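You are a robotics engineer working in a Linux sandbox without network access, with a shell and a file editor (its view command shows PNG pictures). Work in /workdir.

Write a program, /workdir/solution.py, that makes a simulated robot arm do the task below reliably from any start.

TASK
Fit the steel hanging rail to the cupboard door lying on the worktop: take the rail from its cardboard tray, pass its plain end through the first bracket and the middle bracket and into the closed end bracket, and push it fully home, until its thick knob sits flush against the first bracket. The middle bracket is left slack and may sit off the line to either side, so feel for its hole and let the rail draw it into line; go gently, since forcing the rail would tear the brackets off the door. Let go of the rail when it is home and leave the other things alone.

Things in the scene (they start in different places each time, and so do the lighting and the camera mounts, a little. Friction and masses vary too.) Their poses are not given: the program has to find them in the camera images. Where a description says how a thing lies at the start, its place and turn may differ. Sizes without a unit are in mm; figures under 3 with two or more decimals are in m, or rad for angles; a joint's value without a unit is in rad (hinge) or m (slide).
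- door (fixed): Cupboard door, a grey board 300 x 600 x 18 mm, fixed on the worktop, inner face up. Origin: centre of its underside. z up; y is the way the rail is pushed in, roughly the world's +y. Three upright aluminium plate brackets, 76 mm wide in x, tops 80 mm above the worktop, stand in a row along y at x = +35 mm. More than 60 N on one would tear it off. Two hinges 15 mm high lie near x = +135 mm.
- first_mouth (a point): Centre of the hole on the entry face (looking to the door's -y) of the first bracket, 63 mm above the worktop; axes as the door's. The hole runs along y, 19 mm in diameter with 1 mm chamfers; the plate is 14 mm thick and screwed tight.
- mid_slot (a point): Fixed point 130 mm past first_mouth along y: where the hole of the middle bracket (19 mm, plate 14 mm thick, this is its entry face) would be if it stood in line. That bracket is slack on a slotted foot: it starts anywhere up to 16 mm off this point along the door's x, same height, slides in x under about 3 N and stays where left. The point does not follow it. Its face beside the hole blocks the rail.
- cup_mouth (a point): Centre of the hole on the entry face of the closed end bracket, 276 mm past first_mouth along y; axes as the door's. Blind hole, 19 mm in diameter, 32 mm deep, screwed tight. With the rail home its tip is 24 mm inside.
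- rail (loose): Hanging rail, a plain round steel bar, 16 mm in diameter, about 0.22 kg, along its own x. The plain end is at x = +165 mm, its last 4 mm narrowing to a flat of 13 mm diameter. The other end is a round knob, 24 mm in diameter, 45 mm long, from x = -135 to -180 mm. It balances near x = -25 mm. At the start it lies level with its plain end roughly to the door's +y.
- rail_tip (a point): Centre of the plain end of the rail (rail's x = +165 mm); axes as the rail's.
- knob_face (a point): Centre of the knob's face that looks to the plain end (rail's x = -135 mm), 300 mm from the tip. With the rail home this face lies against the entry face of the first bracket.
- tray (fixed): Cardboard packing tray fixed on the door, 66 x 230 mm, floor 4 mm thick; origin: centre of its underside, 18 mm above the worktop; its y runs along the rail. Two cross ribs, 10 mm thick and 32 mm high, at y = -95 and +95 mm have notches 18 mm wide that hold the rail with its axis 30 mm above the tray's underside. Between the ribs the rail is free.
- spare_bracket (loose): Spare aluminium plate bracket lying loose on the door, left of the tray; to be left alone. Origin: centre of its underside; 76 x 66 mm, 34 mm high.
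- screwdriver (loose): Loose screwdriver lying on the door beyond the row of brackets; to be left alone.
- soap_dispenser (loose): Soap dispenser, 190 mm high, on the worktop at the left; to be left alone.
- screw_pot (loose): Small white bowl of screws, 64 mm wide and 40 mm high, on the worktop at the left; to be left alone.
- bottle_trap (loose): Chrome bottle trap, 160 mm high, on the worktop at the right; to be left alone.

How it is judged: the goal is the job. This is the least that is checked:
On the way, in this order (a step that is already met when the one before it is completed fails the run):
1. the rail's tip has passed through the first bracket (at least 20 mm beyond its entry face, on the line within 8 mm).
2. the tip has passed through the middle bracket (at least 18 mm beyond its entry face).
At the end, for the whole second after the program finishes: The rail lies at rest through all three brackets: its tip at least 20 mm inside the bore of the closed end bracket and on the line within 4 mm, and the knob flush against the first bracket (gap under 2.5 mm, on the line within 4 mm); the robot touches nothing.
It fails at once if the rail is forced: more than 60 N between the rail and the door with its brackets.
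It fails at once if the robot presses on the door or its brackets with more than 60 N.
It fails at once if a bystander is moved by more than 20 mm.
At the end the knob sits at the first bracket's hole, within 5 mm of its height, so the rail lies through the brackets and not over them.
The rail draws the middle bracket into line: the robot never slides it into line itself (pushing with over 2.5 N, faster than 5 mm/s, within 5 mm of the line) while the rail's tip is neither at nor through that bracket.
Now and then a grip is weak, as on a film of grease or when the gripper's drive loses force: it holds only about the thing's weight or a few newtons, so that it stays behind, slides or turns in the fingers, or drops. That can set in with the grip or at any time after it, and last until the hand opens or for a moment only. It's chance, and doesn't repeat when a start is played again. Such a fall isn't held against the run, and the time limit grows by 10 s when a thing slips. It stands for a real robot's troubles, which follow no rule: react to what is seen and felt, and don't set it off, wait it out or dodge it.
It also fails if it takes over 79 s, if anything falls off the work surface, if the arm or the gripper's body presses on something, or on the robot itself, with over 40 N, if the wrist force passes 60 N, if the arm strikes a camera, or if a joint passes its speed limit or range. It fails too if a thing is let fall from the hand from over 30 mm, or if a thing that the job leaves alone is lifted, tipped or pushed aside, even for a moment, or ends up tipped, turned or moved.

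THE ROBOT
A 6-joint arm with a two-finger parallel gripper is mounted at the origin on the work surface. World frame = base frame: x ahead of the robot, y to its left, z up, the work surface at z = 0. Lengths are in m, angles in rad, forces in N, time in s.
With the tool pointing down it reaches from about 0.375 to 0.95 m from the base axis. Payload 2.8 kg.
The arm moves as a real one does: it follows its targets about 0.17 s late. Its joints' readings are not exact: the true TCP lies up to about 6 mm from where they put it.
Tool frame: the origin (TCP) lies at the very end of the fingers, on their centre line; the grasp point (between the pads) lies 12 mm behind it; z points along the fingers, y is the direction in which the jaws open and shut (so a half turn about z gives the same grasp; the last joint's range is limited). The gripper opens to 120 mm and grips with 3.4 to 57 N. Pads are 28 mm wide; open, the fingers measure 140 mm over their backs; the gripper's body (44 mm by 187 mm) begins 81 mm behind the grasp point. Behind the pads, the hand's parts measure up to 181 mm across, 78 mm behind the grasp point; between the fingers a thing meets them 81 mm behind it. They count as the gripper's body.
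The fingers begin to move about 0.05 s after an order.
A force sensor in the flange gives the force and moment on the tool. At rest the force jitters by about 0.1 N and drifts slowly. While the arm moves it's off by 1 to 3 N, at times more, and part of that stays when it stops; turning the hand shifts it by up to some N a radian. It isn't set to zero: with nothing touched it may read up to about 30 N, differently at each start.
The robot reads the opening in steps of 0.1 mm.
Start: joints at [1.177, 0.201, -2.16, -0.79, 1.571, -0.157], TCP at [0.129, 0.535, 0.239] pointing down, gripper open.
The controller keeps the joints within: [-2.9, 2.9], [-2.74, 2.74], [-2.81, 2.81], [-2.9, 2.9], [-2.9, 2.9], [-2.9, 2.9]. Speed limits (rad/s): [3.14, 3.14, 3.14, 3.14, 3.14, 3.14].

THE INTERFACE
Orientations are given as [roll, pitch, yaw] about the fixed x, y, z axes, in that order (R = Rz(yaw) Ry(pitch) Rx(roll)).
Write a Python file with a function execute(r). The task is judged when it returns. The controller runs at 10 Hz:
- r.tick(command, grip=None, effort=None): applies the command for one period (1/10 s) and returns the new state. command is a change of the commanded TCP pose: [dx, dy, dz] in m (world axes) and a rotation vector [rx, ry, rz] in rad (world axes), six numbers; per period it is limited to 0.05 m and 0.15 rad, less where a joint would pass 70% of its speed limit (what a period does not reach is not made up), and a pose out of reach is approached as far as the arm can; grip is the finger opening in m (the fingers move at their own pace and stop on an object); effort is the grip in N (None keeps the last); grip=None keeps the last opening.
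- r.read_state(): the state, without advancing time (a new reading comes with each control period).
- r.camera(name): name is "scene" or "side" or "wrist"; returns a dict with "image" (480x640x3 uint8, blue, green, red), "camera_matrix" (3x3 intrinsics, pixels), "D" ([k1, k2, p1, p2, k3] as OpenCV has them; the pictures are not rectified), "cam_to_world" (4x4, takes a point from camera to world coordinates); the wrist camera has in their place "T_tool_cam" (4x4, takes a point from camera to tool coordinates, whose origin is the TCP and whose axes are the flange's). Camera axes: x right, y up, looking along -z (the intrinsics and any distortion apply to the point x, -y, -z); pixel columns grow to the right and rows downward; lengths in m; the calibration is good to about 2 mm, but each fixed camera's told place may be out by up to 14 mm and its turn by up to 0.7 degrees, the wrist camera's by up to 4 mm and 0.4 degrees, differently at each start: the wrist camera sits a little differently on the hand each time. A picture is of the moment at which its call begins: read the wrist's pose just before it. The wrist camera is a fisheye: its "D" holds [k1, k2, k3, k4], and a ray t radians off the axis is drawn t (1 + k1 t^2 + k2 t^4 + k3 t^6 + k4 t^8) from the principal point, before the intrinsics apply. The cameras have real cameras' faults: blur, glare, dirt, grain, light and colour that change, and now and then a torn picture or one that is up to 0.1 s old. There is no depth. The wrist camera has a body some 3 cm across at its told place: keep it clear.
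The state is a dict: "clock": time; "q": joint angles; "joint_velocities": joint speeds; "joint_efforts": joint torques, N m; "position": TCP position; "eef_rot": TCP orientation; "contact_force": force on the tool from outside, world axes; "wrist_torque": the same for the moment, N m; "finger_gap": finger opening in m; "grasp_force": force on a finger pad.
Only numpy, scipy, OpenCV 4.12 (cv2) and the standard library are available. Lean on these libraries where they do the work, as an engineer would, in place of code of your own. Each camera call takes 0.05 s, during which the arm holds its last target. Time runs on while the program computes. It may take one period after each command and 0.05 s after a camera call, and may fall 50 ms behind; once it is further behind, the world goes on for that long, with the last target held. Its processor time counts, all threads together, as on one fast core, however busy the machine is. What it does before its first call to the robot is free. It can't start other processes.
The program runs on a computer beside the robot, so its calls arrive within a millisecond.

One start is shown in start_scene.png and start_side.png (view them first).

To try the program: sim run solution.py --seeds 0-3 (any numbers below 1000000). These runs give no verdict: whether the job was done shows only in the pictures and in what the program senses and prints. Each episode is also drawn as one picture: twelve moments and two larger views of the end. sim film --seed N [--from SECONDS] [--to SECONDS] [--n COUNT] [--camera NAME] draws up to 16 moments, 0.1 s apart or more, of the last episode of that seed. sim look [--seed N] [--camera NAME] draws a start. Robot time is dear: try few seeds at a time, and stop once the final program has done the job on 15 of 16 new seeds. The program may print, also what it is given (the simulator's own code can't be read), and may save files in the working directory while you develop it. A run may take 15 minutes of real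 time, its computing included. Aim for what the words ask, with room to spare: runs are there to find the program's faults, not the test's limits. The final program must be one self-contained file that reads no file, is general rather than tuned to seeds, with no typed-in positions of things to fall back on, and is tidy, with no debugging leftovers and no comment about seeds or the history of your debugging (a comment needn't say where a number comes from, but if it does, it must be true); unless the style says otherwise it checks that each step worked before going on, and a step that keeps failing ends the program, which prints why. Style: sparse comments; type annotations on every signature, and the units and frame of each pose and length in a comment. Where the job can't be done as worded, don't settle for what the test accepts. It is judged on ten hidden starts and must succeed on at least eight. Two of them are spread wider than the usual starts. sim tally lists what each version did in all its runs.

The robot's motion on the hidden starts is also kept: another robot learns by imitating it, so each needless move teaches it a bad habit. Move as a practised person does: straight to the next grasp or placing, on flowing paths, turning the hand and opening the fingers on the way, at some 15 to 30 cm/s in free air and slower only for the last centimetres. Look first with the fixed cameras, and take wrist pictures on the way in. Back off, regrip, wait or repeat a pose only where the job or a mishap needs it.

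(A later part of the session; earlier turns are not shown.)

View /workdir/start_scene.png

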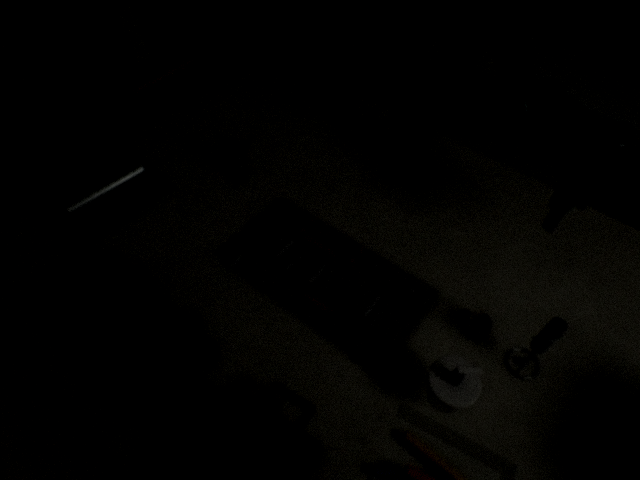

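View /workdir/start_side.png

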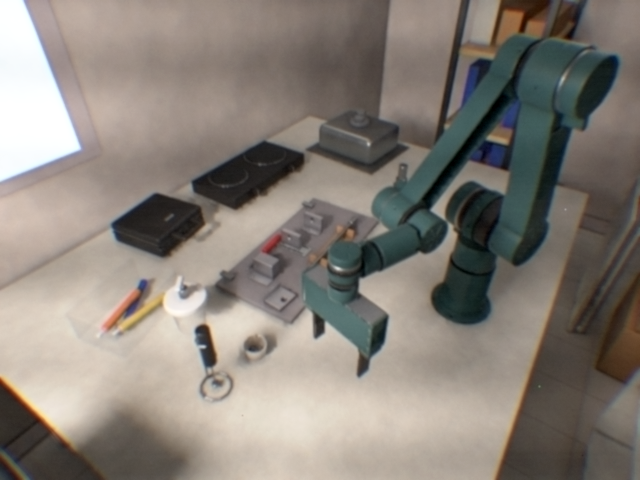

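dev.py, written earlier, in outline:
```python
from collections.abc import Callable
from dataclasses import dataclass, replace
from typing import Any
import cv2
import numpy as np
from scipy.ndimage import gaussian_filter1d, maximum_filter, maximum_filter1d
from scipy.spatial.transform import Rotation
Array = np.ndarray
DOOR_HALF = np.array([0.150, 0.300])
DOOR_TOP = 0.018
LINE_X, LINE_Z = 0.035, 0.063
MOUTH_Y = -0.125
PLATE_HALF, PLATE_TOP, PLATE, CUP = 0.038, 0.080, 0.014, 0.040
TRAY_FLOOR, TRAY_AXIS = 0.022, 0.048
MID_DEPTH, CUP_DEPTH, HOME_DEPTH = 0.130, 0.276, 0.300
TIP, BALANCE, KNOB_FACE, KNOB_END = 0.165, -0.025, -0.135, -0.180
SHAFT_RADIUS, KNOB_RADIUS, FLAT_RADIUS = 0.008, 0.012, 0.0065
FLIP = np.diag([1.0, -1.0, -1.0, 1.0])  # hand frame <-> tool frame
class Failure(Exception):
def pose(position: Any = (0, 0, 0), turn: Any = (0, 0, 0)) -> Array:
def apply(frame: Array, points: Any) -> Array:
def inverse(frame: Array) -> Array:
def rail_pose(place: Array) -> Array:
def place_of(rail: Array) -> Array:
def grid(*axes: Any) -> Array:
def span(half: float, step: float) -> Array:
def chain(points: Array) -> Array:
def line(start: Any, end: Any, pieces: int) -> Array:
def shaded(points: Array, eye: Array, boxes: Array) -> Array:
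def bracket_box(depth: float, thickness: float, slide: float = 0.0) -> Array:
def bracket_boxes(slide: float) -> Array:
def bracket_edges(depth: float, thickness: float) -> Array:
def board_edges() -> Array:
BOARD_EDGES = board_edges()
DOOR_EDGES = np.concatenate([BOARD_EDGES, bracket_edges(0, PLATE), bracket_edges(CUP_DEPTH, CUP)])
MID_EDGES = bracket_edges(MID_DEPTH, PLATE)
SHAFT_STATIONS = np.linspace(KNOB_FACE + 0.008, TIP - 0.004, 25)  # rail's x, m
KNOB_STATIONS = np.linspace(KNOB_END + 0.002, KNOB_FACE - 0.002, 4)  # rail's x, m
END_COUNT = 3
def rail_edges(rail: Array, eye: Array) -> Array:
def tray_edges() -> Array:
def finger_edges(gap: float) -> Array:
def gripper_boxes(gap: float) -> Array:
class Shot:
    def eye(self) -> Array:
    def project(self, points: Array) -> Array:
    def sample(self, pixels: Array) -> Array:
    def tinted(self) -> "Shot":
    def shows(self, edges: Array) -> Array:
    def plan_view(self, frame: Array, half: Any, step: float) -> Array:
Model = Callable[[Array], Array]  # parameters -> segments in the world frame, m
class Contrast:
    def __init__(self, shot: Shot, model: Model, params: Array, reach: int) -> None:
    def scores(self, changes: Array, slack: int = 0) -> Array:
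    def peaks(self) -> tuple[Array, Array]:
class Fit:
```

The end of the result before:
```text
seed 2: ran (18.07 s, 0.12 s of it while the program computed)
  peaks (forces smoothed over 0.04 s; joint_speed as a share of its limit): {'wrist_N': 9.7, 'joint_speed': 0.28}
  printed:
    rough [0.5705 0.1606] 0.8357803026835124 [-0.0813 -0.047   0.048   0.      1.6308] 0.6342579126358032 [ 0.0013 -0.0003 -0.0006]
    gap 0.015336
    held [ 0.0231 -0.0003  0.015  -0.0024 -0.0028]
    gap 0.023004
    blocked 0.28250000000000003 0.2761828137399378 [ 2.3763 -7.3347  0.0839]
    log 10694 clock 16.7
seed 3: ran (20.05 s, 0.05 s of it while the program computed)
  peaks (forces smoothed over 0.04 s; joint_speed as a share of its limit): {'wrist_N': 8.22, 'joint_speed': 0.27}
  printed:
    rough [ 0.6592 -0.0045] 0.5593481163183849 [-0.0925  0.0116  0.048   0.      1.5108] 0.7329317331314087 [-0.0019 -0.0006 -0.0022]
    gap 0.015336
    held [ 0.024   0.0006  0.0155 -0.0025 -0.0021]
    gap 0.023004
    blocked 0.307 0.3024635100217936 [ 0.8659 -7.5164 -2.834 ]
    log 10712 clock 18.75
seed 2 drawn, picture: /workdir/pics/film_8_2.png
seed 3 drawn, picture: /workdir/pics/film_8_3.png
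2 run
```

```bash
cd /workdir; cat > show.py <<'E'
import sys,pickle,numpy as np
from dev import *
def hand_of(s): return pose(s['position'],Rotation.from_euler('xyz',s['eef_rot']).as_rotvec())@FLIP
L=pickle.load(open(f'data/run_{sys.argv[1]}.pkl','rb'));a=float(sys.argv[2]) if len(sys.argv)>2 else 0;b=float(sys.argv[3]) if len(sys.argv)>3 else 99
np.set_printoptions(precision=1,suppress=True,linewidth=200,floatmode='fixed')
lk=L['looks'][0];f0=L['ticks'][0][2]['contact_force'];m0=L['ticks'][0][2]['wrist_torque']
for i,(c,g,s) in enumerate(L['ticks']):
    on=a<=s['clock']<=b
    for l in L['looks']:
        if l['tick']==i:
            lk=l
            if on:print('      look',l['ok'],np.array(l['q'])*100,apply(l['pose'],[LINE_X,MOUTH_Y,LINE_Z])*1e3,Rotation.from_matrix(l['pose'][:3,:3]).as_euler('xyz')*1e3,'slide',l['slide']*1e3,'tray',place_of(l['tray'])[[0,1,4]]*1e3)
    if not on: continue
    for k,m in L['marks']:
        if k==i:print('==',m)
    H=inverse(lk['pose'])@hand_of(s);R=lk['pose'][:3,:3];hd=lk['held'] if lk['held'] is not None else np.eye(4)
    print(f"{s['clock']:.2f}",'cmd',c[:3]@R*1e3,'tip',(apply(H@hd,[TIP,0,0])-[LINE_X,MOUTH_Y,LINE_Z])*1e3,'F',(s['contact_force']-f0)@R,'M',(s['wrist_torque']-m0)@R*100,f"gap {s['finger_gap']*1e3:.1f} {s['grasp_force']:.1f}")
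E
python3 show.py 10694
```

View /workdir/pics/film_8_2.png

```text
0.30 cmd [ 3.4 -4.4 -0.2] tip [-411.2  690.4  173.1] F [0.0 0.0 0.0] M [0.0 0.0 0.0] gap 113.9 0.0
0.40 cmd [ 6.8 -8.7 -0.3] tip [-410.4  690.5  176.2] F [-0.9  1.1  0.7] M [ 6.8  2.8 -0.1] gap 89.0 0.0
0.50 cmd [ 10.1 -13.3  -0.8] tip [-405.7  685.3  177.6] F [-1.0  0.5  0.7] M [ 4.0  3.5 -1.4] gap 60.9 0.0
0.60 cmd [ 13.3 -17.6  -1.0] tip [-398.3  674.8  177.0] F [-1.0  1.4  0.2] M [2.0 4.6 0.8] gap 47.9 0.0
0.70 cmd [ 16.7 -21.8  -0.9] tip [-388.8  660.3  176.3] F [0.8 1.9 1.1] M [1.9 4.3 1.5] gap 46.3 0.0
0.80 cmd [ 18.2 -23.7  -0.9] tip [-376.7  641.9  175.6] F [-1.1  1.0  2.4] M [-0.3  3.1  1.2] gap 46.0 0.0
0.90 cmd [ 18.3 -23.7  -0.8] tip [-362.8  620.7  174.9] F [ 0.2 -0.5  1.1] M [-1.8  1.4  0.4] gap 46.0 0.0
1.00 cmd [ 18.3 -23.7  -0.8] tip [-348.1  598.2  174.3] F [-0.3  1.5  1.9] M [-4.2  1.1  0.5] gap 46.0 0.0
1.10 cmd [ 18.3 -23.7  -0.8] tip [-333.2  575.4  173.8] F [-0.1  0.2  1.1] M [-4.2  1.8  0.2] gap 46.0 0.0
1.20 cmd [ 18.3 -23.8  -0.8] tip [-318.3  552.2  173.1] F [-1.6  0.8  0.4] M [-7.1  2.9  3.2] gap 46.0 0.0
1.30 cmd [ 18.4 -23.8  -0.8] tip [-303.3  529.0  172.5] F [-0.2 -1.2  0.2] M [-7.9  1.7  1.8] gap 46.0 0.0
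1.40 cmd [ 18.4 -23.8  -0.8] tip [-288.1  505.7  171.8] F [ 1.0 -0.7 -1.3] M [-9.3  1.5 -0.0] gap 46.0 0.0
1.50 cmd [ 18.4 -23.8  -0.8] tip [-272.9  482.3  171.1] F [ 0.8 -0.3 -0.6] M [-8.5  1.9  0.3] gap 46.0 0.0
1.60 cmd [ 18.4 -23.7  -0.8] tip [-257.6  458.8  170.4] F [0.2 2.2 0.2] M [-9.1  1.5  1.8] gap 46.0 0.0
1.70 cmd [ 18.4 -23.7  -0.7] tip [-242.2  435.2  169.7] F [-0.0  0.3 -0.5] M [-8.9  0.3  1.8] gap 46.0 0.0
1.80 cmd [ 17.8 -22.9  -6.2] tip [-226.6  411.7  171.0] F [-0.5  0.4  0.8] M [-14.1   2.3   0.5] gap 46.0 0.0
      look True [75.9 81.6  1.3] [594.3  10.1  63.2] [-5.4  0.3 24.9] slide 14.750000000000002 tray [ -81.3  -47.0 1630.8]
1.95 cmd [ 14.1 -24.6  -9.9] tip [-208.2  381.1  165.7] F [-2.9  1.9 -0.1] M [-7.4 13.9  3.0] gap 46.0 0.0
      look True [81.7 80.4  0.6] [596.4   8.4  63.5] [-7.3  1.5 25.2] slide 14.25 tray [ -81.3  -47.0 1630.8]
2.10 cmd [ 14.1 -25.1 -10.3] tip [-194.6  357.8  159.0] F [-0.5  2.0  0.1] M [-4.1 10.1  1.3] gap 46.0 0.0
      look True [82.4 79.8  1.0] [596.3   9.2  63.5] [-8.4  2.4 25.9] slide 13.25 tray [ -81.3  -47.0 1630.8]
2.25 cmd [ 13.9 -25.1 -10.5] tip [-181.9  332.1  148.8] F [-2.7  1.6  1.0] M [-4.2 11.3  2.7] gap 46.0 0.0
      look True [73.1 79.3  1.0] [596.5   9.2  63.5] [-9.7  2.8 25.2] slide 12.5 tray [ -81.3  -47.0 1630.8]
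2.40 cmd [ 12.6 -22.5  -9.5] tip [-171.1  307.0  137.7] F [-1.7  2.2  1.0] M [-6.9 11.4  3.0] gap 46.0 0.0
      look True [67.8 81.0  1.2] [596.5   9.4  63.5] [-10.5   3.5  25.3] slide 12.25 tray [ -81.3  -47.0 1630.8]
2.55 cmd [  9.5 -21.1  -7.8] tip [-163.0  283.4  125.3] F [-1.9  1.7  0.4] M [-4.4  9.7  0.9] gap 46.0 0.0
      look True [68.8 82.6  1.2] [596.6   9.5  63.4] [-11.2   4.0  24.9] slide 12.25 tray [ -82.9  -56.7 1590.1]
2.70 cmd [  8.2 -17.4  -6.2] tip [-151.4  261.9  117.4] F [-1.0  1.0  1.2] M [-5.8  6.7  1.1] gap 46.0 0.0
      look True [70.7 82.1  0.9] [597.3   9.3  61.7] [-10.0   3.8  25.3] slide 12.0 tray [ -83.1  -56.7 1595.0]
2.85 cmd [  7.1 -14.6 -10.8] tip [-140.2  243.6  111.3] F [-1.4  2.0  0.5] M [-7.7  5.3  0.9] gap 46.0 0.0
      look True [71.2 83.3  0.8] [597.6   9.6  60.8] [-9.5  3.8 25.1] slide 11.75 tray [ -82.9  -56.1 1591.5]
3.00 cmd [  5.6 -11.4 -15.1] tip [-131.8  227.9  101.0] F [-0.2  0.6  1.8] M [-8.5  5.1  0.8] gap 46.0 0.0
3.10 cmd [  4.0  -7.9 -19.1] tip [-125.7  218.6   91.2] F [0.5 1.1 1.1] M [-12.1   2.0   2.0] gap 46.0 0.0
      look True [71.0 84.6  1.5] [597.7  10.1  60.7] [-9.5  4.0 25.2] slide 11.25 tray [ -83.2  -50.7 1588.8]
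3.25 cmd [  1.8  -2.8 -21.0] tip [-121.1  206.8   68.8] F [-1.1  0.1  0.9] M [-11.4  10.3   0.7] gap 46.0 0.0
3.35 cmd [  0.1   1.5 -19.4] tip [-117.2  203.0   54.3] F [ 1.5 -1.1  2.4] M [-15.5   2.6   1.1] gap 46.0 0.0
      look True [69.4 84.7  1.1] [598.1   9.6  60.6] [-10.0   4.4  26.2] slide 11.25 tray [ -83.3  -50.7 1588.5]
3.50 cmd [ -1.3   4.2 -14.8] tip [-117.4  203.1   29.3] F [-0.8  0.2  0.8] M [-9.3  8.5 -1.9] gap 46.0 0.0
3.60 cmd [ -0.7   2.7 -14.9] tip [-115.8  203.0   17.6] F [ 0.3 -0.2  2.4] M [-13.2   1.2   0.4] gap 46.0 0.0
      look True [69.5 85.3  0.7] [598.3   9.6  60.5] [-10.1   4.2  26.8] slide 11.25 tray [ -83.1  -50.7 1591.7]
3.75 cmd [ -0.6   1.9 -12.0] tip [-118.4  205.9   -1.8] F [-1.3  0.8  1.6] M [-12.0   6.4   0.9] gap 46.0 0.0
3.85 cmd [-0.3  1.8 -8.3] tip [-118.4  207.4  -11.3] F [-0.1  0.7  2.8] M [-11.1   1.2   0.4] gap 46.0 0.0
      look True [66.8 85.1  0.6] [598.4  10.0  60.7] [-10.0   3.6  27.1] slide 11.0 tray [ -82.9  -51.0 1593.9]
4.00 cmd [-0.1  1.5 -3.6] tip [-120.1  209.8  -23.9] F [0.8 0.9 0.6] M [-12.9   4.9  -0.8] gap 46.0 0.0
4.10 cmd [-0.1  0.8 -0.5] tip [-120.3  212.0  -27.4] F [ 0.9 -0.5  1.0] M [-13.2  -1.0   0.4] gap 46.0 0.0
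4.20 cmd [-0.1  0.3  0.1] tip [-121.0  214.1  -29.2] F [-0.5  0.4  1.6] M [-11.7   1.3   1.0] gap 46.0 0.0
== close
4.30 cmd [0.0 0.0 0.0] tip [-121.2  215.3  -29.5] F [0.8 0.0 1.3] M [-10.9   0.8   0.0] gap 39.8 0.0
4.40 cmd [0.0 0.0 0.0] tip [-121.3  215.8  -29.5] F [0.9 0.5 1.6] M [-8.8 12.1  9.1] gap 15.5 27.6
4.50 cmd [0.0 0.0 0.0] tip [-121.3  215.8  -29.7] F [1.1 0.3 2.1] M [-21.3   6.3   1.2] gap 15.3 35.0
      look True [70.2 84.9  0.0] [598.9  10.3  61.1] [-8.9  4.3 27.1] slide 11.0 tray [ -82.7  -51.2 1594.1]
== carry
4.65 cmd [ 0.0 -0.1  5.3] tip [-121.6  215.6  -30.4] F [ 1.3 -0.5  2.3] M [-26.4   6.3   3.0] gap 15.3 35.0
4.75 cmd [ 0.1  0.3 10.8] tip [-122.2  215.8  -29.5] F [ 0.9  0.7 -2.4] M [-12.2   5.1  -0.2] gap 15.3 35.0
4.85 cmd [ 0.3  0.5 12.1] tip [-120.1  215.9  -20.9] F [ 0.7  1.1 -2.6] M [-10.9   2.8   0.9] gap 15.3 35.0
4.95 cmd [ 0.6 -4.2  9.2] tip [-118.6  216.1   -9.2] F [-0.1  0.9 -2.2] M [-6.8  4.8  0.9] gap 15.3 35.0
      look True [71.2 82.2  0.7] [598.9  10.5  60.7] [-7.5  4.8 27.1] slide 10.5 tray [ -82.7  -51.2 1594.1]
5.10 cmd [ 1.0 -8.8  6.3] tip [-119.0  238.7   19.9] F [ 1.5  0.9 -2.2] M [ 0.3 -0.7  1.4] gap 15.3 35.0
5.20 cmd [  1.7 -13.8   3.7] tip [-120.5  232.7   24.6] F [-0.2  1.7 -2.7] M [-4.4  6.9  1.9] gap 15.3 35.0
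5.30 cmd [  2.8 -17.8   0.4] tip [-119.0  220.9   29.4] F [-0.1  2.2 -1.7] M [-6.1 -0.6  3.3] gap 15.3 35.0
      look True [72.7 85.1  0.5] [599.0  10.2  59.5] [-6.9  5.2 27.0] slide 10.5 tray [ -82.7  -51.2 1594.1]
5.45 cmd [  3.5 -21.5  -2.7] tip [-118.7  200.6   31.6] F [-0.6  1.8 -1.6] M [0.7 7.6 3.3] gap 15.3 35.0
5.55 cmd [  4.0 -21.8  -2.5] tip [-114.5  184.1   32.5] F [-1.2  1.2 -0.9] M [-8.6  6.4  1.3] gap 15.3 35.0
5.65 cmd [  3.7 -21.1  -2.7] tip [-108.9  164.0   32.4] F [-0.0  1.5 -1.5] M [-12.4   0.9   1.5] gap 15.3 35.0
      look True [66.0 84.2  0.5] [598.8  10.2  58.8] [-6.8  5.5 26.6] slide 10.5 tray [ -82.7  -51.2 1594.1]
5.80 cmd [  3.5 -21.3  -3.1] tip [-103.6  136.8   29.6] F [ 0.2  1.5 -0.9] M [-4.3  3.4  1.1] gap 15.3 35.0
5.90 cmd [  3.6 -21.9  -3.2] tip [-100.8  120.0   26.6] F [-0.1  0.5 -1.0] M [-11.3   3.7   3.1] gap 15.3 35.0
6.00 cmd [  3.5 -21.2  -3.0] tip [-97.0 100.0  23.6] F [-0.1  0.6 -1.5] M [-11.2   2.5   1.9] gap 15.3 35.0
      look True [59.0 84.9  0.5] [598.6  10.1  58.7] [-6.0  5.9 26.6] slide 10.5 tray [ -82.7  -51.2 1594.1]
6.15 cmd [  3.4 -21.3  -3.0] tip [-91.7  72.7  19.7] F [ 0.1  2.4 -1.1] M [-7.3  3.4  1.7] gap 15.3 35.0
6.25 cmd [  3.5 -21.9  -3.1] tip [-89.2  55.9  16.6] F [-0.2 -0.2 -1.1] M [-8.0  5.5  2.2] gap 15.3 35.0
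6.35 cmd [  3.4 -21.2  -2.9] tip [-85.5  35.6  13.6] F [-0.3  3.1 -1.1] M [-9.2  1.5  1.7] gap 15.3 35.0
6.45 cmd [  7.6 -17.9  -2.7] tip [-81.7  14.6  10.5] F [ 0.2  0.7 -0.3] M [-14.6   5.2   1.0] gap 15.3 35.0
      look True [60.0 74.3  0.3] [598.5  10.1  58.3] [-4.9  5.8 26.5] slide 10.75 tray [ -82.7  -51.2 1594.1]
6.60 cmd [ 11.4 -14.0  -2.5] tip [-73.7 -10.6   7.2] F [-1.5 -0.8 -1.4] M [-15.1   7.4   0.8] gap 15.3 35.0
6.70 cmd [14.5 -9.9 -2.3] tip [-66.4 -22.2   4.7] F [ 0.1  1.1 -2.6] M [-11.5  11.9   1.5] gap 15.3 35.0
6.80 cmd [15.4 -4.0 -1.6] tip [-54.0 -33.2   2.7] F [ 1.7  1.0 -1.6] M [-14.9   5.2  -0.2] gap 15.3 35.0
      look True [59.8 84.3  0.7] [598.7  12.1  58.0] [-4.1  5.8 25.9] slide 10.75 tray [ -82.7  -51.2 1594.1]
6.95 cmd [14.5  1.2 -1.1] tip [-36.4 -45.7   0.6] F [-0.2  0.6 -0.6] M [-15.8   3.7  -1.0] gap 15.3 35.0
7.05 cmd [11.8  5.5 -0.5] tip [-26.0 -48.4  -0.9] F [-0.6  0.3 -1.5] M [-16.2   4.4  -0.4] gap 15.3 35.0
7.15 cmd [6.3 7.7 0.3] tip [-13.6 -45.7  -1.2] F [ 1.5 -0.1 -0.3] M [-18.4  -3.2   0.2] gap 15.3 35.0
== feed
7.25 cmd [1.2 6.6 0.5] tip [ -4.3 -38.2  -0.9] F [-0.3 -0.2 -0.8] M [-9.0 -6.9  0.7] gap 15.3 35.0
7.35 cmd [-1.2  5.8  0.3] tip [  0.0 -30.0  -0.5] F [-0.5  1.2 -1.5] M [-9.2 -1.6  1.5] gap 15.3 35.0
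7.45 cmd [0.0 6.8 0.1] tip [  2.0 -23.3  -0.6] F [ 0.0 -0.2 -1.7] M [-8.5  3.4  0.7] gap 15.3 35.0
      look True [62.2 84.2 -0.8] [598.4  12.3  58.5] [-3.6  5.7 26.4] slide 10.75 tray [ -82.7  -51.2 1594.1]
7.60 cmd [-0.4  6.1  0.5] tip [  1.8 -14.1  -2.6] F [ 0.9  0.0 -0.7] M [-7.6  1.3  1.5] gap 15.3 35.0
7.70 cmd [-0.5  4.2  0.8] tip [ 0.5 -8.8 -3.0] F [ 0.3  0.4 -2.6] M [-9.2  7.4 -0.3] gap 15.3 35.0
7.80 cmd [-0.1  1.8  0.9] tip [ 1.2 -4.5 -0.9] F [-0.3  0.5 -1.3] M [-9.0  2.8  0.8] gap 15.3 35.0
      look True [66.2 83.3 -0.8] [598.2  11.9  58.7] [-3.1  5.4 26.7] slide 10.75 tray [ -82.7  -51.2 1594.1]
7.95 cmd [-0.4  1.2  0.4] tip [ 1.4 -0.3  0.8] F [-0.2 -0.2 -1.2] M [-8.0  1.2 -0.6] gap 15.3 35.0
8.05 cmd [-0.4  1.9 -0.2] tip [1.3 0.7 1.4] F [ 0.6  0.1 -1.0] M [-11.4   2.9   1.0] gap 15.3 35.0
8.15 cmd [-0.3  1.9 -0.4] tip [1.0 2.3 1.5] F [ 0.5 -0.4 -0.9] M [-11.0   3.5   0.1] gap 15.3 35.0
      look True [71.1 83.5 -1.7] [598.1  11.4  58.4] [-2.8  5.4 26.9] slide 10.75 tray [ -82.7  -51.2 1594.1]
8.30 cmd [-0.3  1.5 -0.7] tip [0.7 5.2 1.5] F [-0.1  0.5 -1.2] M [-9.3  3.7  1.3] gap 15.3 35.0
8.40 cmd [-0.2  4.5 -0.4] tip [0.6 6.5 1.3] F [ 0.6 -0.1 -1.2] M [-12.9   2.5  -0.3] gap 15.3 35.0
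8.50 cmd [-0.2  6.3 -0.3] tip [0.5 9.6 0.9] F [ 0.9 -1.2 -1.5] M [-10.2   3.0  -0.5] gap 15.3 35.0
      look True [72.4 84.8 -0.5] [598.2  11.4  58.4] [-2.7  5.4 27.2] slide 10.75 tray [ -82.7  -51.2 1594.1]
8.65 cmd [-0.4  6.9 -0.3] tip [-0.3 16.9  0.1] F [ 0.4 -0.6 -1.4] M [-8.7  4.8 -1.6] gap 15.3 35.0
8.75 cmd [-0.7  7.5 -0.0] tip [ 0.5 21.6  0.4] F [ 1.2 -0.6 -2.2] M [-12.1   1.8   0.9] gap 15.3 35.0
8.85 cmd [-1.0  7.5 -0.1] tip [ 0.5 28.5  0.2] F [-0.1  0.1 -0.6] M [-11.3   2.4   0.7] gap 15.3 35.0
      look True [66.8 85.2 -0.1] [598.1  11.4  58.5] [-2.7  5.1 27.2] slide 10.75 tray [ -82.7  -51.2 1594.1]
9.00 cmd [-1.2  7.7 -0.0] tip [ 0.8 38.2  0.0] F [-0.3  0.2 -1.1] M [-9.4  2.6 -0.4] gap 15.3 35.0
9.10 cmd [-1.2  8.1 -0.0] tip [ 1.5 43.8  0.1] F [ 0.2 -0.1 -0.8] M [-11.1   1.5   1.2] gap 15.3 35.0
9.20 cmd [-1.0  7.8 -0.0] tip [ 1.9 51.2 -0.0] F [ 0.6  0.2 -2.7] M [-9.2  3.8 -1.4] gap 15.3 35.0
      look True [73.9 85.4 -0.7] [598.2  11.4  58.5] [-2.6  5.0 27.2] slide 10.75 tray [ -82.7  -51.2 1594.1]
9.35 cmd [-0.8  7.9  0.0] tip [ 2.6 61.4 -0.2] F [ 1.0  0.5 -0.4] M [-8.1  1.9  0.8] gap 15.3 35.0
9.45 cmd [-0.6  8.3  0.0] tip [ 3.7 67.2 -0.1] F [ 0.3 -0.5 -0.7] M [-8.7  3.8  1.0] gap 15.3 35.0
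9.55 cmd [-0.3  7.9 -0.0] tip [ 4.5 74.8 -0.1] F [ 0.4 -0.2 -1.6] M [-8.3  3.3 -0.0] gap 15.3 35.0
      look True [71.2 85.5 -1.0] [598.2  11.3  58.5] [-2.3  4.6 27.2] slide 10.75 tray [ -82.7  -51.2 1594.1]
9.70 cmd [ 0.0  7.9 -0.0] tip [ 5.6 85.2 -0.1] F [ 0.7 -0.6 -1.0] M [-5.0  2.5  1.6] gap 15.3 35.0
9.80 cmd [ 0.4  8.3 -0.0] tip [ 6.5 91.1 -0.1] F [ 0.1 -0.9 -1.4] M [-6.8  2.9 -0.4] gap 15.3 35.0
9.90 cmd [ 0.5  7.9 -0.0] tip [ 7.1 98.7 -0.2] F [-0.0 -0.9 -1.8] M [-6.7  5.9  0.1] gap 15.3 35.0
      look True [68.1 86.1 -0.9] [598.3  11.2  58.4] [-2.0  4.5 27.4] slide 10.75 tray [ -82.7  -51.2 1594.1]
10.05 cmd [ 0.6  7.4 -0.0] tip [  7.6 109.4  -0.0] F [ 0.3  0.1 -0.3] M [-5.1  1.6 -0.7] gap 15.3 35.0
10.15 cmd [0.5 5.8 0.0] tip [  8.3 115.0   0.0] F [-0.2 -0.4 -1.8] M [-5.5  3.8 -0.5] gap 15.3 35.0
10.25 cmd [ 0.2  3.2 -0.0] tip [  8.7 121.1   0.1] F [-0.1 -1.4 -1.3] M [-4.7  3.6 -0.1] gap 15.3 35.0
      look True [77.1 86.1 -1.8] [598.4  10.9  58.6] [-1.8  4.1 27.6] slide 10.75 tray [ -82.7  -51.2 1594.1]
10.40 cmd [0.3 1.8 0.1] tip [  9.1 127.0  -0.1] F [-0.4  0.0 -1.1] M [-2.5  1.3 -0.7] gap 15.3 35.0
10.50 cmd [ 0.2  2.2 -0.0] tip [  9.4 128.7  -0.1] F [-0.4 -0.3 -1.2] M [-7.3  2.7  0.1] gap 15.3 35.0
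10.60 cmd [ 0.2  2.1 -0.0] tip [  9.5 130.7  -0.0] F [-0.3 -0.5 -1.2] M [-6.3  4.5 -0.7] gap 15.3 35.0
      look True [73.4 86.0 -2.7] [598.4  10.1  58.6] [-1.6  3.9 27.7] slide 10.75 tray [ -82.7  -51.2 1594.1]
10.75 cmd [0.2 1.2 0.1] tip [  9.8 134.3  -0.1] F [ 0.8  0.2 -1.6] M [-4.0  3.9  0.5] gap 15.3 35.0
10.85 cmd [0.4 4.5 0.0] tip [  9.9 135.5  -0.1] F [ 0.0 -1.1 -1.0] M [-8.5  4.7 -1.9] gap 15.3 35.0
10.95 cmd [0.5 6.3 0.0] tip [ 10.3 138.8   0.1] F [ 0.5 -1.1 -1.2] M [-8.8  5.9  0.1] gap 15.3 35.0
      look True [74.1 86.1 -1.4] [598.4  10.0  58.7] [-1.5  3.7 27.8] slide 10.75 tray [ -82.7  -51.2 1594.1]
11.10 cmd [0.6 6.8 0.0] tip [ 10.6 145.9   0.0] F [-0.4  0.0 -0.7] M [-8.5  4.1 -0.2] gap 15.3 35.0
11.20 cmd [0.5 6.5 0.0] tip [ 11.0 150.9   0.0] F [ 0.0  0.2 -0.1] M [-6.5  4.5 -0.4] gap 15.3 35.0
11.30 cmd [0.3 3.5 0.0] tip [ 11.4 157.0   0.1] F [-0.1  0.2 -0.1] M [-5.4 -0.4 -1.3] gap 15.3 35.0
      look True [68.5 85.5 -1.0] [598.5   9.9  58.7] [-1.6  3.6 27.8] slide 10.75 tray [ -82.7  -51.2 1594.1]
11.45 cmd [0.0 0.0 0.0] tip [ 11.6 163.0   0.1] F [-0.1 -0.3 -0.6] M [-5.1 -3.9 -2.1] gap 15.3 35.0
== open
11.55 cmd [0.0 0.0 0.0] tip [ 11.9 163.8   0.3] F [-0.1 -0.3  0.7] M [-6.6  1.7  0.3] gap 21.6 0.0
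11.65 cmd [0.0 0.0 0.0] tip [ 11.9 163.9   0.2] F [-0.3 -0.5  0.4] M [-8.9  5.2 -0.2] gap 41.5 0.0
11.75 cmd [-0.4 -5.4 -0.2] tip [ 12.1 163.9   0.4] F [ 0.5 -0.3  0.7] M [-6.9  1.0  0.0] gap 45.4 0.0
11.85 cmd [ -0.9 -10.8  -0.5] tip [ 11.4 163.7   0.3] F [0.8 0.7 1.0] M [ 1.9  0.8 -0.1] gap 45.9 0.0
11.95 cmd [ -1.3 -16.7  -0.6] tip [ 10.7 155.8   0.3] F [0.8 1.3 2.5] M [-4.9  1.8  1.8] gap 46.0 0.0
      look True [69.6 85.3  1.1] [598.5   9.8  58.4] [-2.1  3.6 27.9] slide 10.75 tray [ -82.7  -51.2 1594.1]
12.10 cmd [ -1.7 -22.0  -0.9] tip [  9.8 136.2   0.7] F [ 0.1  1.8 -0.0] M [-4.7  1.7  1.6] gap 46.0 0.0
12.20 cmd [ -1.7 -22.2  -1.0] tip [  8.2 120.0   0.6] F [ 1.0 -0.4  1.0] M [-6.2  3.3  0.5] gap 46.0 0.0
12.30 cmd [ -1.5 -20.0  -0.9] tip [ 6.1 99.7 -0.7] F [0.5 0.7 0.8] M [-7.6  5.2  1.9] gap 46.0 0.0
      look True [55.5 85.6  0.5] [598.4   9.9  58.2] [-2.5  3.8 28.1] slide 10.75 tray [ -82.7  -51.2 1594.1]
12.45 cmd [ -1.1 -15.9  -0.8] tip [ 5.7 72.4 -1.1] F [0.4 0.6 1.1] M [-11.7   2.5   1.3] gap 46.0 0.0
12.55 cmd [ -1.0 -12.2  -0.8] tip [ 5.3 59.0 -1.9] F [ 0.5 -0.6  0.5] M [-8.7  0.4  0.9] gap 46.0 0.0
12.65 cmd [-0.8 -7.3 -0.6] tip [ 4.1 46.2 -3.4] F [ 0.2 -0.1  1.6] M [-10.9   0.6   1.7] gap 46.0 0.0
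      look True [72.5 79.9  0.3] [598.0   9.9  58.1] [-2.6  3.9 28.1] slide 10.75 tray [ -82.7  -51.2 1594.1]
12.80 cmd [-0.8 -3.6 -0.3] tip [ 2.9 34.0 -4.8] F [0.3 1.1 0.7] M [-10.2   2.1   0.8] gap 46.0 0.0
      look True [66.6 83.1 -0.5] [598.0   9.9  58.2] [-2.2  4.1 28.1] slide 10.75 tray [ -82.7  -51.2 1594.1]
12.95 cmd [-0.1 -0.5  0.1] tip [ 1.8 29.2 -5.4] F [ 0.6 -0.1  0.8] M [-9.8  3.1  0.4] gap 46.0 0.0
== close
13.05 cmd [0.0 0.0 0.0] tip [ 1.5 28.3 -5.3] F [0.7 1.1 0.5] M [-8.9  2.0  1.9] gap 39.8 0.0
13.15 cmd [0.0 0.0 0.0] tip [ 1.3 27.9 -5.2] F [0.5 0.9 0.8] M [-4.4  2.5  0.8] gap 23.0 35.0
13.25 cmd [0.0 0.0 0.0] tip [ 1.3 27.9 -5.2] F [-0.0  1.4  1.3] M [3.2 0.8 3.0] gap 23.0 35.0
      look True [78.5 85.9 -0.0] [598.1  10.9  58.4] [-2.1  4.1 28.0] slide 10.75 tray [ -82.7  -51.2 1594.1]
== push
13.40 cmd [0.4 3.9 0.1] tip [ 11.7 163.5   1.6] F [0.2 0.8 1.3] M [1.8 1.4 0.6] gap 23.0 35.0
13.50 cmd [1.0 5.1 0.5] tip [ 11.7 163.5   1.7] F [0.2 0.6 1.0] M [-5.3  2.5  1.3] gap 23.0 35.0
13.60 cmd [1.8 6.7 0.7] tip [ 12.5 165.3   1.2] F [-1.1 -2.0  1.0] M [-31.2  20.2  14.2] gap 23.0 35.0
      look True [76.2 85.9  1.3] [598.1  10.9  58.4] [-2.1  4.2 28.0] slide 10.75 tray [ -82.7  -51.2 1594.1]
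13.75 cmd [2.2 7.9 0.8] tip [ 11.8 173.9   0.5] F [-2.9 -3.8  3.4] M [-71.8  65.8   8.1] gap 23.0 35.0
13.85 cmd [2.3 7.4 0.6] tip [ 10.4 181.3   0.5] F [-2.4 -5.0  4.9] M [-75.8  56.8  -0.9] gap 23.0 35.0
13.95 cmd [2.1 7.6 0.6] tip [  8.1 189.7  -0.2] F [-2.2 -3.5  6.0] M [-76.6  41.8 -16.4] gap 23.0 35.0
      look True [74.2 80.0  0.2] [598.1  10.9  58.6] [-2.2  4.3 28.2] slide 10.75 tray [ -82.7  -51.2 1594.1]
14.10 cmd [1.7 7.8 0.5] tip [  4.9 200.5  -0.9] F [-0.1 -3.7  5.7] M [-64.3  24.8 -26.8] gap 23.0 35.0
14.20 cmd [1.1 7.9 0.3] tip [  3.1 207.0  -1.0] F [-1.0 -3.0  4.6] M [-49.4  18.1 -32.6] gap 23.0 35.0
14.30 cmd [0.4 8.0 0.1] tip [  1.5 214.8  -0.9] F [ 0.6 -0.7  3.2] M [-39.7   4.8 -36.2] gap 23.0 35.0
      look True [66.7 84.6 -0.6] [598.3  10.8  58.6] [-2.0  4.2 28.3] slide 10.75 tray [ -82.7  -51.2 1594.1]
14.45 cmd [0.3 7.5 0.4] tip [  0.0 225.5  -0.6] F [ 1.4 -1.0  1.2] M [-27.6 -21.8 -51.9] gap 23.0 35.1
14.55 cmd [0.1 7.8 0.3] tip [ -0.0 231.0  -0.6] F [ 0.9 -0.8 -0.1] M [-30.1 -28.5 -51.0] gap 23.0 35.1
14.65 cmd [0.0 7.5 0.1] tip [ -0.1 238.3  -0.4] F [ 2.7 -0.3  0.4] M [-23.9 -42.6 -54.5] gap 23.0 35.1
      look True [63.3 86.4 -0.5] [598.5  10.8  58.5] [-1.7  4.2 28.3] slide 10.75 tray [ -82.7  -51.2 1594.1]
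14.80 cmd [ 0.2  7.6 -0.0] tip [ -0.4 247.9  -0.2] F [ 1.9 -0.5 -0.5] M [-22.5 -50.9 -55.6] gap 23.0 35.2
14.90 cmd [ 0.0  7.7 -0.1] tip [ -0.2 253.4  -0.4] F [ 3.0 -0.6 -0.1] M [-26.8 -49.4 -54.0] gap 23.0 35.1
15.00 cmd [-0.0  5.5 -0.1] tip [ -0.1 260.5  -0.4] F [ 2.2 -0.2  0.1] M [-24.9 -52.8 -55.2] gap 23.0 35.2
      look True [66.4 86.3 -1.5] [598.5  10.7  58.5] [-1.8  4.2 28.2] slide 4.25 tray [ -82.7  -51.2 1594.1]
15.15 cmd [ 0.0  3.4 -0.1] tip [ -0.4 268.7  -0.5] F [ 2.6 -0.1  0.5] M [-23.7 -57.0 -54.5] gap 23.0 35.2
15.25 cmd [-0.0  2.4 -0.1] tip [ -0.2 271.7  -0.6] F [ 2.9 -0.2 -0.4] M [-23.8 -57.0 -54.1] gap 23.0 35.1
15.35 cmd [-0.0  2.1 -0.1] tip [ -0.1 274.4  -0.7] F [ 3.0 -0.0  0.2] M [-23.2 -56.6 -53.9] gap 23.0 35.1
      look True [60.6 86.2 -2.8] [598.5  10.1  58.5] [-1.8  4.0 28.3] slide 4.25 tray [ -82.7  -51.2 1594.1]
15.50 cmd [-0.0  1.6 -0.1] tip [  0.2 276.1  -2.2] F [ 3.2 -4.3  1.1] M [-103.2  -53.0  -50.8] gap 23.0 35.1
15.60 cmd [0.0 2.0 0.0] tip [  0.4 276.2  -3.1] F [ 2.6 -7.5  0.9] M [-154.8  -49.8  -46.8] gap 23.0 35.1
15.70 cmd [-0.2 -6.5  0.4] tip [  0.5 276.3  -4.0] F [ 3.0 -9.4  0.9] M [-189.7  -47.3  -45.2] gap 23.0 35.0
== open
15.80 cmd [0.0 0.0 0.0] tip [ -1.7 279.6  -2.1] F [-0.4 -0.8  1.9] M [-35.3  10.3   1.3] gap 29.3 0.0
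15.90 cmd [0.0 0.0 0.0] tip [ -2.2 278.5  -2.0] F [ 0.6 -0.8  1.3] M [-32.8   1.4   1.4] gap 43.6 0.0
      look True [63.5 86.1  1.0] [598.6   9.6  58.5] [-1.8  3.9 28.2] slide 4.25 tray [ -82.7  -51.2 1594.1]
16.05 cmd [ 0.2 -0.6  5.7] tip [ -2.3 278.8  -0.9] F [-0.3  0.4  1.0] M [-14.1   3.1   1.6] gap 45.9 0.0
16.15 cmd [ 0.1 -0.5 11.0] tip [ -0.4 277.5   3.6] F [-0.0  0.1 -0.5] M [-9.5  1.6  1.1] gap 46.0 0.0
16.25 cmd [-0.2 -0.2 16.1] tip [  0.4 276.3  11.9] F [ 0.7  0.2 -0.3] M [-10.0   1.7   0.7] gap 46.0 0.0
16.35 cmd [-0.2  0.0 15.1] tip [  0.8 275.5  25.2] F [1.6 0.3 1.2] M [-10.1   3.6  -0.1] gap 46.0 0.0
16.45 cmd [-0.2  0.2 10.8] tip [  1.4 275.2  40.2] F [ 0.2  0.5 -0.2] M [-10.0   5.3   2.4] gap 46.0 0.0
16.55 cmd [-0.3  0.3  6.7] tip [  1.5 275.1  53.1] F [ 0.6 -0.3  0.7] M [-11.1   2.7   1.0] gap 46.0 0.0
16.65 cmd [-0.4  0.3  2.9] tip [  0.7 275.3  61.7] F [0.5 0.0 0.5] M [-9.2  4.6 -0.5] gap 46.0 0.0
```

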